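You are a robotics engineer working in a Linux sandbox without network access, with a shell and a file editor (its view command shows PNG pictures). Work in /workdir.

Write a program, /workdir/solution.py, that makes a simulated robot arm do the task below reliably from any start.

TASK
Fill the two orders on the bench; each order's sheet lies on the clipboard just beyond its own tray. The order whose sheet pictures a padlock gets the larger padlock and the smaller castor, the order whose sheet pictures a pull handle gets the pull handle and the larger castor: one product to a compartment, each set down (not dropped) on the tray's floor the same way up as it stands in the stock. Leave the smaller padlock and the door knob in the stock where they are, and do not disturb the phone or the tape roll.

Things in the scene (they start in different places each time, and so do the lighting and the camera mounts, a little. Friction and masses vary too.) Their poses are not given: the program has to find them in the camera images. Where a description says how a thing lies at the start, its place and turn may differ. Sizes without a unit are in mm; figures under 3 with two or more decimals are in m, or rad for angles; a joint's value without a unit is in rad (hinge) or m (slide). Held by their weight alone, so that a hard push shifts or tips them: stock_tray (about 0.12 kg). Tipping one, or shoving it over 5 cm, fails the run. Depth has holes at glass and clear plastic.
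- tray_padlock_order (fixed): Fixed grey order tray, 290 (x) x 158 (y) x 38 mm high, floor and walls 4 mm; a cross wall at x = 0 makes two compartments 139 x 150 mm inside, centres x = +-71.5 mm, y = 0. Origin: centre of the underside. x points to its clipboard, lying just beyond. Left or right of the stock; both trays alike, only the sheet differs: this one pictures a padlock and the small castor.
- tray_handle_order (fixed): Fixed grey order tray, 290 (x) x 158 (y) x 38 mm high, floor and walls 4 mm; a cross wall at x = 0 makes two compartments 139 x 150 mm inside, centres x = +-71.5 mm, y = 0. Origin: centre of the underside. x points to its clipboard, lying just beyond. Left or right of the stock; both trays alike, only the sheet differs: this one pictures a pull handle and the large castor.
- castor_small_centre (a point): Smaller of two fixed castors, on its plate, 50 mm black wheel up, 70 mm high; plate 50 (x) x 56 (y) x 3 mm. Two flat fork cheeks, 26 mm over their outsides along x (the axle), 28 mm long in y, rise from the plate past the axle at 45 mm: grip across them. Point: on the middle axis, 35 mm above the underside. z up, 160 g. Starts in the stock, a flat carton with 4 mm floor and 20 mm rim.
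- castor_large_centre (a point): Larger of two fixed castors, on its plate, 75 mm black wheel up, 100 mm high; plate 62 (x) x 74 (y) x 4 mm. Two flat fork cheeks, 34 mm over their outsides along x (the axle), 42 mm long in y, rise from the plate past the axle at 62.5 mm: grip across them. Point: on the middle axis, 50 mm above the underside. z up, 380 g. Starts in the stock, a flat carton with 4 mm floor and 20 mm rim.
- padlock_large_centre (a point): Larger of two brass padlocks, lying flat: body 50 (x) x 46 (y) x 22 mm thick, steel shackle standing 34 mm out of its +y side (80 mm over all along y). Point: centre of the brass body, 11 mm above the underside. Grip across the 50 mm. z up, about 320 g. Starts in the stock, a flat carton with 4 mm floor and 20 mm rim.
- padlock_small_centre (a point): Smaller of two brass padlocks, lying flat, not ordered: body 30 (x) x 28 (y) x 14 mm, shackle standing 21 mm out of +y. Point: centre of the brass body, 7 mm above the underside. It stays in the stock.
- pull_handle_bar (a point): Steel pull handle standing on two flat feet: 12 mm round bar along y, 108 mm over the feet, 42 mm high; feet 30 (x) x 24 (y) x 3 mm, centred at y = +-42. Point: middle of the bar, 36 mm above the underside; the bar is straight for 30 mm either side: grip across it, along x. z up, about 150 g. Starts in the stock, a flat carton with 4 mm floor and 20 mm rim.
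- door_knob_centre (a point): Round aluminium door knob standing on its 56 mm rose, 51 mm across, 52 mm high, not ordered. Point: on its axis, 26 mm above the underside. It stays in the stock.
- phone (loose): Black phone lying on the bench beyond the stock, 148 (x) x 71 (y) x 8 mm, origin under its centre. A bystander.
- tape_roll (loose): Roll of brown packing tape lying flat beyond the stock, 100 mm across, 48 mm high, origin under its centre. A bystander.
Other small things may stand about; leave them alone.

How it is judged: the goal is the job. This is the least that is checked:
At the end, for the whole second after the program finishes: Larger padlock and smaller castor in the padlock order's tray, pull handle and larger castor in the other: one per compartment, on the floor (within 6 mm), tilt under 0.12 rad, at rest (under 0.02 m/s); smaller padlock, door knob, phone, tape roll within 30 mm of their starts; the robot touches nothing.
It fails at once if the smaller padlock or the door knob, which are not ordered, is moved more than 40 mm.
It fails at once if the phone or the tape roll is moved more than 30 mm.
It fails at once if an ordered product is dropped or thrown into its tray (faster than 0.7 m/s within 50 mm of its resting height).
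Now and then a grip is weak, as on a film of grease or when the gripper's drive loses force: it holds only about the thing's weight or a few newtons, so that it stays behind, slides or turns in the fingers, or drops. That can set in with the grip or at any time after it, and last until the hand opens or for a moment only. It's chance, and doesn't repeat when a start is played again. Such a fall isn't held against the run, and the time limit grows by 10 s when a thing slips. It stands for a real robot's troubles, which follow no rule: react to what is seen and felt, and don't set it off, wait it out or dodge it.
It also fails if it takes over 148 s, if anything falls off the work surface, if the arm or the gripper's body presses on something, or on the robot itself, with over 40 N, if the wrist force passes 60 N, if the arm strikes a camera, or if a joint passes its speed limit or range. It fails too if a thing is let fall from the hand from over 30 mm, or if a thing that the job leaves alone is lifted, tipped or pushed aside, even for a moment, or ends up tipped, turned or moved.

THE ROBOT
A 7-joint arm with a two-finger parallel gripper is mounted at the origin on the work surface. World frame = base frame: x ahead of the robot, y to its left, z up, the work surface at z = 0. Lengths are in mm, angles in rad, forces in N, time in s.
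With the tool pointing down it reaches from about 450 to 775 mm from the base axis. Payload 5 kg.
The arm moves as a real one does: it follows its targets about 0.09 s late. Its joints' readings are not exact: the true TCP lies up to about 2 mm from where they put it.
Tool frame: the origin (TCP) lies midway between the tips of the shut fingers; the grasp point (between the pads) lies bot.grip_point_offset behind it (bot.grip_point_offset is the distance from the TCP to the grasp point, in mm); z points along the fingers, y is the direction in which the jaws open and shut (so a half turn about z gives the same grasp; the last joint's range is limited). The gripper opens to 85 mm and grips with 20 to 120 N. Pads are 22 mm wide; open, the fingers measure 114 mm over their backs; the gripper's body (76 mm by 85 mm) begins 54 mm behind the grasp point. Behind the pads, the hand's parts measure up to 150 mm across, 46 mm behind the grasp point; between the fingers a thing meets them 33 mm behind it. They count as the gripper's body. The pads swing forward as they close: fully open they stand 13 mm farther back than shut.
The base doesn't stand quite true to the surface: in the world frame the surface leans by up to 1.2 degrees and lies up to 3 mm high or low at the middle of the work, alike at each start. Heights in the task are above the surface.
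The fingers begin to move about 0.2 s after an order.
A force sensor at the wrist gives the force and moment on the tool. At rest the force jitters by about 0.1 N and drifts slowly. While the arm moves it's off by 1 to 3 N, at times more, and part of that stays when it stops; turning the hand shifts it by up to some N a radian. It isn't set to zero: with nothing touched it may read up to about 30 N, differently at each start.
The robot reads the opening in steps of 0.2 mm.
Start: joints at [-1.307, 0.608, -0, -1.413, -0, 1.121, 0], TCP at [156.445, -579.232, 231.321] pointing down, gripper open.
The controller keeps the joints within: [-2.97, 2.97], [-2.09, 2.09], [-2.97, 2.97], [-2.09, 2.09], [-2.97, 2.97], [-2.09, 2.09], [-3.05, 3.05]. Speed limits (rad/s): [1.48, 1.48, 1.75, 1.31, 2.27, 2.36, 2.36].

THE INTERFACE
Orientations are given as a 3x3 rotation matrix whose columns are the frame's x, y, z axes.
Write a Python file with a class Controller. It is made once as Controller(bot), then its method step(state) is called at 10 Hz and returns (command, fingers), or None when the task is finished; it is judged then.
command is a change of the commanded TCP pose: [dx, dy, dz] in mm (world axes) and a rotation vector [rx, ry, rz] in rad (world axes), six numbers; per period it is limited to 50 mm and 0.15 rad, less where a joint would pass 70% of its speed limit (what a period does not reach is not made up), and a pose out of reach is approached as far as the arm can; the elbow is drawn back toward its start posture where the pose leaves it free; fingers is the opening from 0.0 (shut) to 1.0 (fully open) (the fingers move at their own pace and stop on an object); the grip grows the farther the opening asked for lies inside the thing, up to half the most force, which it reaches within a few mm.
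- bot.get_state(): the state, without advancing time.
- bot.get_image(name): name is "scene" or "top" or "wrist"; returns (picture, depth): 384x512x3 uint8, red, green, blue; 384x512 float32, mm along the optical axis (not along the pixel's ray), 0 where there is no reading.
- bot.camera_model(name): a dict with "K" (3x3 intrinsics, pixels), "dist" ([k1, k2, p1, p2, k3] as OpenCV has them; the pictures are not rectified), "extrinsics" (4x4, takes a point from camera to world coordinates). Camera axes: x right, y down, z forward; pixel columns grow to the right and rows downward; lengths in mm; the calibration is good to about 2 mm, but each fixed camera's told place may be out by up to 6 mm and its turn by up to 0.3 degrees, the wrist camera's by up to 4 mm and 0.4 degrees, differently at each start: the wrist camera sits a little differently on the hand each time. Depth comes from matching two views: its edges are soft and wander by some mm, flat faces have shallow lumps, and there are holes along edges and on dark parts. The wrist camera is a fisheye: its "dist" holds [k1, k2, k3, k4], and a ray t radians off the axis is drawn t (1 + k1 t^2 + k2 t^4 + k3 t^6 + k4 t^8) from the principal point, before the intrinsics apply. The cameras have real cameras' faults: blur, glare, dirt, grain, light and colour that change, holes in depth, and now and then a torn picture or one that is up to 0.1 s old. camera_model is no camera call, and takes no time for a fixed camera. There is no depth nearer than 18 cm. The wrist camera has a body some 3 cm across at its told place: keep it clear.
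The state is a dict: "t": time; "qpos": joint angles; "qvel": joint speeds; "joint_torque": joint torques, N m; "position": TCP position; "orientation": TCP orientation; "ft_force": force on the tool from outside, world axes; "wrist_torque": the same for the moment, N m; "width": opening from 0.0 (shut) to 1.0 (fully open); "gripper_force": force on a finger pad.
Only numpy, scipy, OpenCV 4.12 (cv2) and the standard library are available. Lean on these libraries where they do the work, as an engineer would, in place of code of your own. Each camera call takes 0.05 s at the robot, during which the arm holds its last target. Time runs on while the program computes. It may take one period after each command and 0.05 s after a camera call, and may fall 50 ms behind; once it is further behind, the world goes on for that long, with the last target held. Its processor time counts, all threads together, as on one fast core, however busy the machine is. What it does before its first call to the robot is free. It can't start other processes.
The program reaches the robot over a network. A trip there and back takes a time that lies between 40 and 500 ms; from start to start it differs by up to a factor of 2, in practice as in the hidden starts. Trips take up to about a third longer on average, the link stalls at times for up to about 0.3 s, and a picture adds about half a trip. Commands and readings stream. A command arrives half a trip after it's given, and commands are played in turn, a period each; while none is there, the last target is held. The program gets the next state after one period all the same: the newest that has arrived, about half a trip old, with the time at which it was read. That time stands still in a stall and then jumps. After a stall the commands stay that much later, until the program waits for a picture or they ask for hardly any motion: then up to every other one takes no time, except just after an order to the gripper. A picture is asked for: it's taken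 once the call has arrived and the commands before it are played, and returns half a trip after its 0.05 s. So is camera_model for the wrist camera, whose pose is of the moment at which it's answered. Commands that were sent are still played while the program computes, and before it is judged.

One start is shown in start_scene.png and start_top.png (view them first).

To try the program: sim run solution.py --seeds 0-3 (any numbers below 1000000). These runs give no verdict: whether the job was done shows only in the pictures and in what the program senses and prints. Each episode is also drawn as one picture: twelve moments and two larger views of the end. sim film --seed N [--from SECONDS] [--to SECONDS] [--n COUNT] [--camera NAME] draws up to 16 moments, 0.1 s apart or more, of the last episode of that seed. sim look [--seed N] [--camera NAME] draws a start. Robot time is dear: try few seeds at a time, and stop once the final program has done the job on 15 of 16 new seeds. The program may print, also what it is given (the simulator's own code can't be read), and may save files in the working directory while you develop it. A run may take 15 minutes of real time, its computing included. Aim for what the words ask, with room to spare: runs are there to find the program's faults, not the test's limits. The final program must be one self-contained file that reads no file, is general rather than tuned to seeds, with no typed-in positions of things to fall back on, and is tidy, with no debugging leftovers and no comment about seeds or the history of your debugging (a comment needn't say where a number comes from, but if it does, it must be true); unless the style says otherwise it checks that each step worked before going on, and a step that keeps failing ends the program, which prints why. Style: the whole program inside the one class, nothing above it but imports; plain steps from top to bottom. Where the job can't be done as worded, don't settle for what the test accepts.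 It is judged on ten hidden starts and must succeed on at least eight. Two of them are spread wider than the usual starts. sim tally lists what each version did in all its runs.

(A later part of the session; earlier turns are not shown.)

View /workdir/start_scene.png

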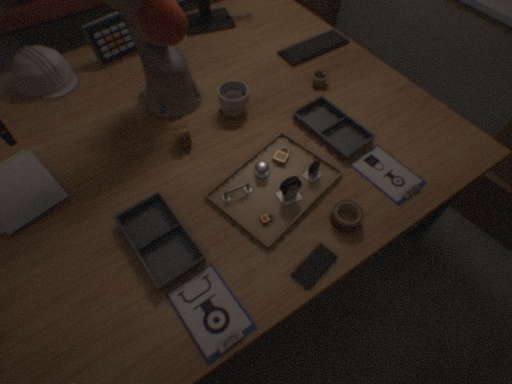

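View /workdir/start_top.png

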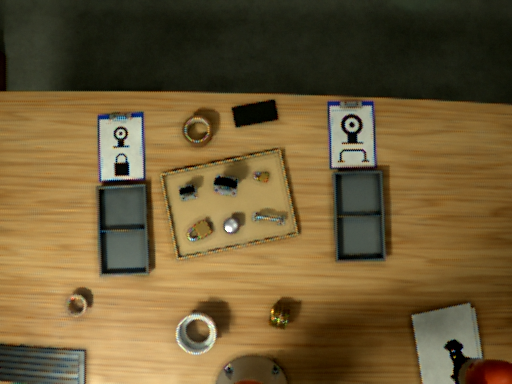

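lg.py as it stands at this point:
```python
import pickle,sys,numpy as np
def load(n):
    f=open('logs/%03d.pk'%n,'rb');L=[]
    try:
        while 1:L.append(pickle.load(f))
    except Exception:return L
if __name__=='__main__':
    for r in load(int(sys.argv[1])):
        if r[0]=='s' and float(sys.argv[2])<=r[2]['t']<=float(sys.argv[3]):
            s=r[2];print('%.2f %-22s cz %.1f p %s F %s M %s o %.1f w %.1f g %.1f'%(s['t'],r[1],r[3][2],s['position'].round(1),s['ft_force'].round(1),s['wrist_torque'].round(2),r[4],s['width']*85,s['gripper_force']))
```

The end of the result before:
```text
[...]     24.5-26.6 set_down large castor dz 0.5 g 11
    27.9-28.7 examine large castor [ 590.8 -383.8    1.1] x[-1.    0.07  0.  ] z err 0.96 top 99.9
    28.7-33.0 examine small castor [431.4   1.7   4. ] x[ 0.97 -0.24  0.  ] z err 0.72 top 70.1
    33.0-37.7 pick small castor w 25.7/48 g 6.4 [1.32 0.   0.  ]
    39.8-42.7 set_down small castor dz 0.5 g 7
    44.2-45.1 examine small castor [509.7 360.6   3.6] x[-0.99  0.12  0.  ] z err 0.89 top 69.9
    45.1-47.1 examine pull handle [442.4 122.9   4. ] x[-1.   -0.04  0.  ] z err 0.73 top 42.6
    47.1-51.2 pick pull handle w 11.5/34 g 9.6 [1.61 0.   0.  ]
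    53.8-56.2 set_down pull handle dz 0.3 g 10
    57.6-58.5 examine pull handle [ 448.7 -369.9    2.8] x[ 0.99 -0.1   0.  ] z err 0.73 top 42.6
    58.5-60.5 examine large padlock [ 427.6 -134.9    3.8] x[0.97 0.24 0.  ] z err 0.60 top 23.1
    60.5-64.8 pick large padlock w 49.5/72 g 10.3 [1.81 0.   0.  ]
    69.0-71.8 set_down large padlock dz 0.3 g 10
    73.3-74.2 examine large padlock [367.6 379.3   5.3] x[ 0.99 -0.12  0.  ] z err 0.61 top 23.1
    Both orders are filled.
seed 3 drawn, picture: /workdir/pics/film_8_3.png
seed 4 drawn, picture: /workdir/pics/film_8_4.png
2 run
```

```bash
cd /workdir; python3 lg.py 3 35.3 43 | cut -c1-6,28-200| sed -n '1,22p;23~4p'; python3 lg.py 4 30.8 33| cut -c1-6,28-200; python3 lg.py 3 64.5 69.5 | cut -c1-70 | sed -n '1~3p'
```

View /workdir/pics/film_8_4.png

```text
35.33   cz 40.7 p [431.6   1.7  97. ] F [-5.2  0.3 -3.5] M [ 0.05  0.16 -0.05] o 48.0 w 47.9 g 0.0
35.43   cz 32.9 p [431.5   1.7  81.2] F [-5.3  0.5 -2.6] M [ 0.05  0.17 -0.06] o 48.0 w 47.9 g 0.0
35.53   cz 30.3 p [431.5   1.7  65.5] F [-5.1  0.6 -2.9] M [ 0.06  0.17 -0.05] o 48.0 w 47.9 g 0.0
35.63   cz 30.3 p [431.4   1.7  50.7] F [-4.9  0.9 -2.8] M [ 0.05  0.17 -0.05] o 48.0 w 47.9 g 0.0
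35.73   cz 30.3 p [431.3   1.7  39.1] F [-5.   0.7 -3.7] M [ 0.05  0.18 -0.05] o 48.0 w 47.9 g 0.0
35.83   cz 30.3 p [431.3   1.7  32.6] F [-5.2  0.9 -3.3] M [ 0.06  0.18 -0.05] o 48.0 w 47.9 g 0.0
35.93   cz 30.3 p [431.2   1.7  30.4] F [-5.1  0.6 -3.2] M [ 0.06  0.17 -0.05] o 25.7 w 47.9 g 0.0
36.03   cz 30.3 p [431.3   1.7  30.3] F [-4.9  0.7 -2.8] M [ 0.05  0.17 -0.05] o 25.7 w 47.9 g 0.0
36.13   cz 30.3 p [431.4   1.7  30.3] F [-5.2  0.8 -2.7] M [ 0.06  0.17 -0.05] o 25.7 w 47.9 g 0.0
36.23   cz 30.3 p [431.4   1.6  30.3] F [-5.   1.  -2.8] M [ 0.05  0.17 -0.05] o 25.7 w 47.9 g 0.0
36.33   cz 30.3 p [431.4   1.7  30.3] F [-5.   0.9 -2.7] M [ 0.06  0.16 -0.05] o 25.7 w 47.5 g 0.0
36.43   cz 30.3 p [431.3   1.6  30.3] F [-5.   0.9 -2.8] M [ 0.06  0.17 -0.05] o 25.7 w 33.5 g 0.0
36.53   cz 30.3 p [431.3   1.7  30.3] F [-6.7  1.1  4.8] M [ 0.15  0.63 -0.05] o 25.7 w 26.0 g 10.9
36.62   cz 33.1 p [431.4   1.7  30.3] F [-6.   0.8  3.5] M [ 0.13  0.57 -0.05] o 25.7 w 26.0 g 10.8
36.73   cz 41.6 p [431.4   1.7  30.4] F [-6.1  0.9  3.3] M [ 0.13  0.57 -0.05] o 25.7 w 26.0 g 10.8
36.83   cz 55.9 p [431.4   1.7  30.3] F [-6.2  0.8  3.3] M [ 0.13  0.57 -0.05] o 25.7 w 26.0 g 10.8
36.92   cz 72.9 p [431.3   1.7  30.9] F [-5.   1.1 -4.9] M [ 0.06  0.17 -0.05] o 25.7 w 25.7 g 6.1
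37.02   cz 87.1 p [431.2   1.7  35.1] F [-5.   0.8 -5.7] M [ 0.05  0.18 -0.05] o 25.7 w 25.7 g 6.4
37.13   cz 95.7 p [431.2   1.7  45.7] F [-5.2  0.3 -5.8] M [ 0.05  0.18 -0.06] o 25.7 w 25.7 g 6.4
37.23   cz 98.5 p [431.3   1.6  59.1] F [-5.3  0.9 -5.8] M [ 0.05  0.18 -0.05] o 25.7 w 25.7 g 6.4
37.27   cz 98.5 p [431.4   1.7  65.9] F [-5.9  0.9 -3.9] M [ 0.06  0.18 -0.05] o 25.7 w 25.7 g 6.4
37.27   cz 98.5 p [431.4   1.7  65.9] F [-5.9  0.9 -3.9] M [ 0.06  0.18 -0.05] o 25.7 w 25.7 g 6.4
37.53   cz 98.5 p [431.6   1.6  95. ] F [-5.   0.8 -3.1] M [ 0.05  0.17 -0.05] o 25.7 w 25.7 g 6.5
37.93   cz 98.5 p [431.3   1.7  98.5] F [-5.1  0.6 -4.7] M [ 0.06  0.18 -0.05] o 25.7 w 25.7 g 6.4
38.33   cz 98.5 p [440.8  43.8  98.5] F [-4.9 -0.4 -4.8] M [ 0.    0.17 -0.05] o 25.7 w 25.7 g 6.4
38.73   cz 98.5 p [461.9 139.2  98.5] F [-5.1  0.6 -4.5] M [ 0.05  0.17 -0.05] o 25.7 w 25.7 g 6.4
39.13   cz 98.5 p [482.9 234.9  98.4] F [-5.3  0.6 -4.4] M [ 0.05  0.17 -0.05] o 25.7 w 25.7 g 6.4
39.53   cz 98.5 p [503.6 329.4  98.5] F [-4.9  1.1 -4. ] M [ 0.09  0.17 -0.05] o 25.7 w 25.7 g 6.4
39.93   cz 97.1 p [510.1 360.4  98.4] F [-5.2  0.9 -4.3] M [ 0.06  0.18 -0.05] o 25.7 w 25.7 g 6.4
40.33   cz 69.3 p [510.2 360.4  95.8] F [-5.2  0.8 -3.5] M [ 0.06  0.18 -0.04] o 25.7 w 25.7 g 6.4
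40.73   cz 37.3 p [510.2 360.4  67.1] F [-4.9  0.9 -4.6] M [ 0.05  0.17 -0.04] o 25.7 w 25.7 g 6.4
41.13   cz 31.8 p [510.1 360.3  36.4] F [-5.2  1.2 -5. ] M [ 0.06  0.18 -0.05] o 25.7 w 25.7 g 6.4
41.53   cz 31.3 p [510.2 360.4  31.7] F [-5.1  0.9 -4.2] M [ 0.06  0.17 -0.04] o 25.7 w 25.7 g 6.4
41.92   cz 30.8 p [510.2 360.4  31.2] F [-5.2  1.  -4.3] M [ 0.05  0.17 -0.05] o 25.7 w 25.7 g 6.4
42.33   cz 30.3 p [510.2 360.3  30.7] F [-5.1  0.9 -4.1] M [ 0.05  0.18 -0.05] o 25.7 w 25.7 g 6.4
42.73   cz 29.9 p [510.2 360.4  30.3] F [-5.3  0.5 -1.2] M [-0.01  0.31 -0.03] o 48.0 w 25.7 g 6.9
30.83   cz 30.5 p [692.5 -95.8  49.7] F [ 3.8 -0.3  0.7] M [-0.01 -0.04  0.02] o 48.0 w 47.9 g 0.0
30.89   cz 30.5 p [692.4 -95.9  42.5] F [ 4.5 -0.6 -1. ] M [-0.   -0.05  0.03] o 48.0 w 47.9 g 0.0
31.04   cz 30.5 p [692.4 -95.9  32.1] F [ 4.2 -0.5 -0.1] M [-0.   -0.05  0.03] o 48.0 w 47.9 g 0.0
31.13   cz 30.5 p [692.4 -95.9  30.6] F [ 4.1 -0.4  0.1] M [-0.01 -0.05  0.03] o 25.7 w 47.9 g 0.0
31.24   cz 30.5 p [692.6 -95.9  30.5] F [ 4.3 -0.3  0.4] M [-0.01 -0.06  0.04] o 25.7 w 47.9 g 0.0
31.33   cz 30.5 p [692.5 -95.8  30.5] F [ 4.1 -0.4  0.2] M [-0.01 -0.05  0.03] o 25.7 w 47.9 g 0.0
31.43   cz 30.5 p [692.6 -95.9  30.5] F [ 4.1 -0.4  0.1] M [-0.   -0.06  0.03] o 25.7 w 46.6 g 0.0
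31.54   cz 30.5 p [692.6 -95.9  30.5] F [ 4.1 -0.4  0.1] M [-0.01 -0.06  0.03] o 25.7 w 31.1 g 0.0
31.63   cz 30.5 p [692.6 -95.9  30.6] F [ 3.6 -0.   2.9] M [0.03 0.2  0.03] o 25.7 w 26.2 g 19.5
31.74   cz 32.8 p [692.6 -95.9  30.6] F [ 3.7 -0.2  3.4] M [0.03 0.19 0.03] o 25.7 w 26.2 g 19.5
31.83   cz 39.6 p [692.6 -95.8  30.6] F [ 3.7 -0.3  3.2] M [0.03 0.19 0.03] o 25.7 w 26.2 g 19.5
31.94   cz 51.0 p [692.5 -95.8  31.3] F [ 4.1 -0.6 -1.9] M [-0.   -0.04  0.03] o 25.7 w 26.0 g 19.1
32.03   cz 64.6 p [692.4 -95.9  34.7] F [ 4.  -0.8 -2.1] M [ 0.   -0.04  0.03] o 25.7 w 26.0 g 19.1
32.14   cz 76.0 p [692.3 -95.9  43.5] F [ 3.9 -0.8 -1.9] M [-0.   -0.05  0.03] o 25.7 w 26.0 g 19.1
32.24   cz 82.8 p [692.4 -95.9  55.6] F [ 4.  -0.6 -2.2] M [-0.   -0.04  0.04] o 25.7 w 26.0 g 19.1
32.33   cz 85.1 p [692.6 -95.9  67.3] F [ 4.  -0.7 -1.5] M [-0.01 -0.05  0.03] o 25.7 w 26.0 g 19.1
32.44   cz 85.1 p [692.6 -95.9  78.1] F [ 3.7 -0.4 -0.7] M [-0.   -0.04  0.03] o 25.7 w 26.0 g 19.1
32.53   cz 85.1 p [692.7 -95.9  83.1] F [ 3.7 -0.7 -0.8] M [-0.01 -0.05  0.03] o 25.7 w 26.0 g 19.1
32.64   cz 85.1 p [692.6 -95.9  85. ] F [ 4.1 -0.5 -1.2] M [-0.01 -0.04  0.04] o 25.7 w 26.0 g 19.1
32.74   cz 85.1 p [692.5 -95.9  85. ] F [ 3.8 -0.6 -1.7] M [-0.01 -0.04  0.03] o 25.7 w 26.0 g 19.1
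32.84   cz 85.1 p [691.4 -96.9  85. ] F [ 4.1  0.2 -1.5] M [ 0.03 -0.05  0.03] o 25.7 w 26.0 g 19.1
32.94   cz 85.1 p [ 687.  -102.1   85. ] F [ 4.9 -0.1 -1.6] M [ 0.04 -0.09  0.03] o 25.7 w 26.0 g 19.1
64.52 pick large padlock     cz 60.6 p [ 426.9 -132.1   47.8] F [-4.9 
64.82 carry large padlock    cz 60.6 p [ 426.8 -132.1   60.5] F [-5.5 
65.12 carry large padlock    cz 60.6 p [ 426.1 -126.7   60.5] F [-5.2 
65.42 carry large padlock    cz 60.6 p [420.9 -78.6  60.5] F [-5.8  1.
65.72 carry large padlock    cz 60.6 p [412.7  -5.5  60.6] F [-5.8  2.
66.02 carry large padlock    cz 60.6 p [405.5  67.9  60.5] F [-5.2  1.
66.31 carry large padlock    cz 60.6 p [397.5 139.1  60.5] F [-5.3  1.
66.62 carry large padlock    cz 60.6 p [388.9 214.4  60.5] F [-6.   1.
66.92 carry large padlock    cz 60.6 p [380.6 287.7  60.5] F [-5.4  0.
67.21 carry large padlock    cz 60.6 p [372.8 356.5  60.5] F [-5.5  2.
67.52 carry large padlock    cz 60.6 p [369.8 381.2  60.5] F [-5.   1.
67.82 carry large padlock    cz 60.6 p [369.8 381.3  60.5] F [-5.1  0.
68.12 carry large padlock    cz 60.6 p [369.8 381.2  60.5] F [-5.2  1.
68.42 carry large padlock    cz 60.6 p [369.8 381.3  60.5] F [-5.3  0.
68.72 carry large padlock    cz 60.6 p [369.8 381.2  60.5] F [-5.1  1.
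69.02 set_down large padlock cz 60.6 p [369.  381.2  60.5] F [-5.1  1.
69.32 set_down large padlock cz 48.1 p [368.7 381.2  60.5] F [-5.1  1.
```

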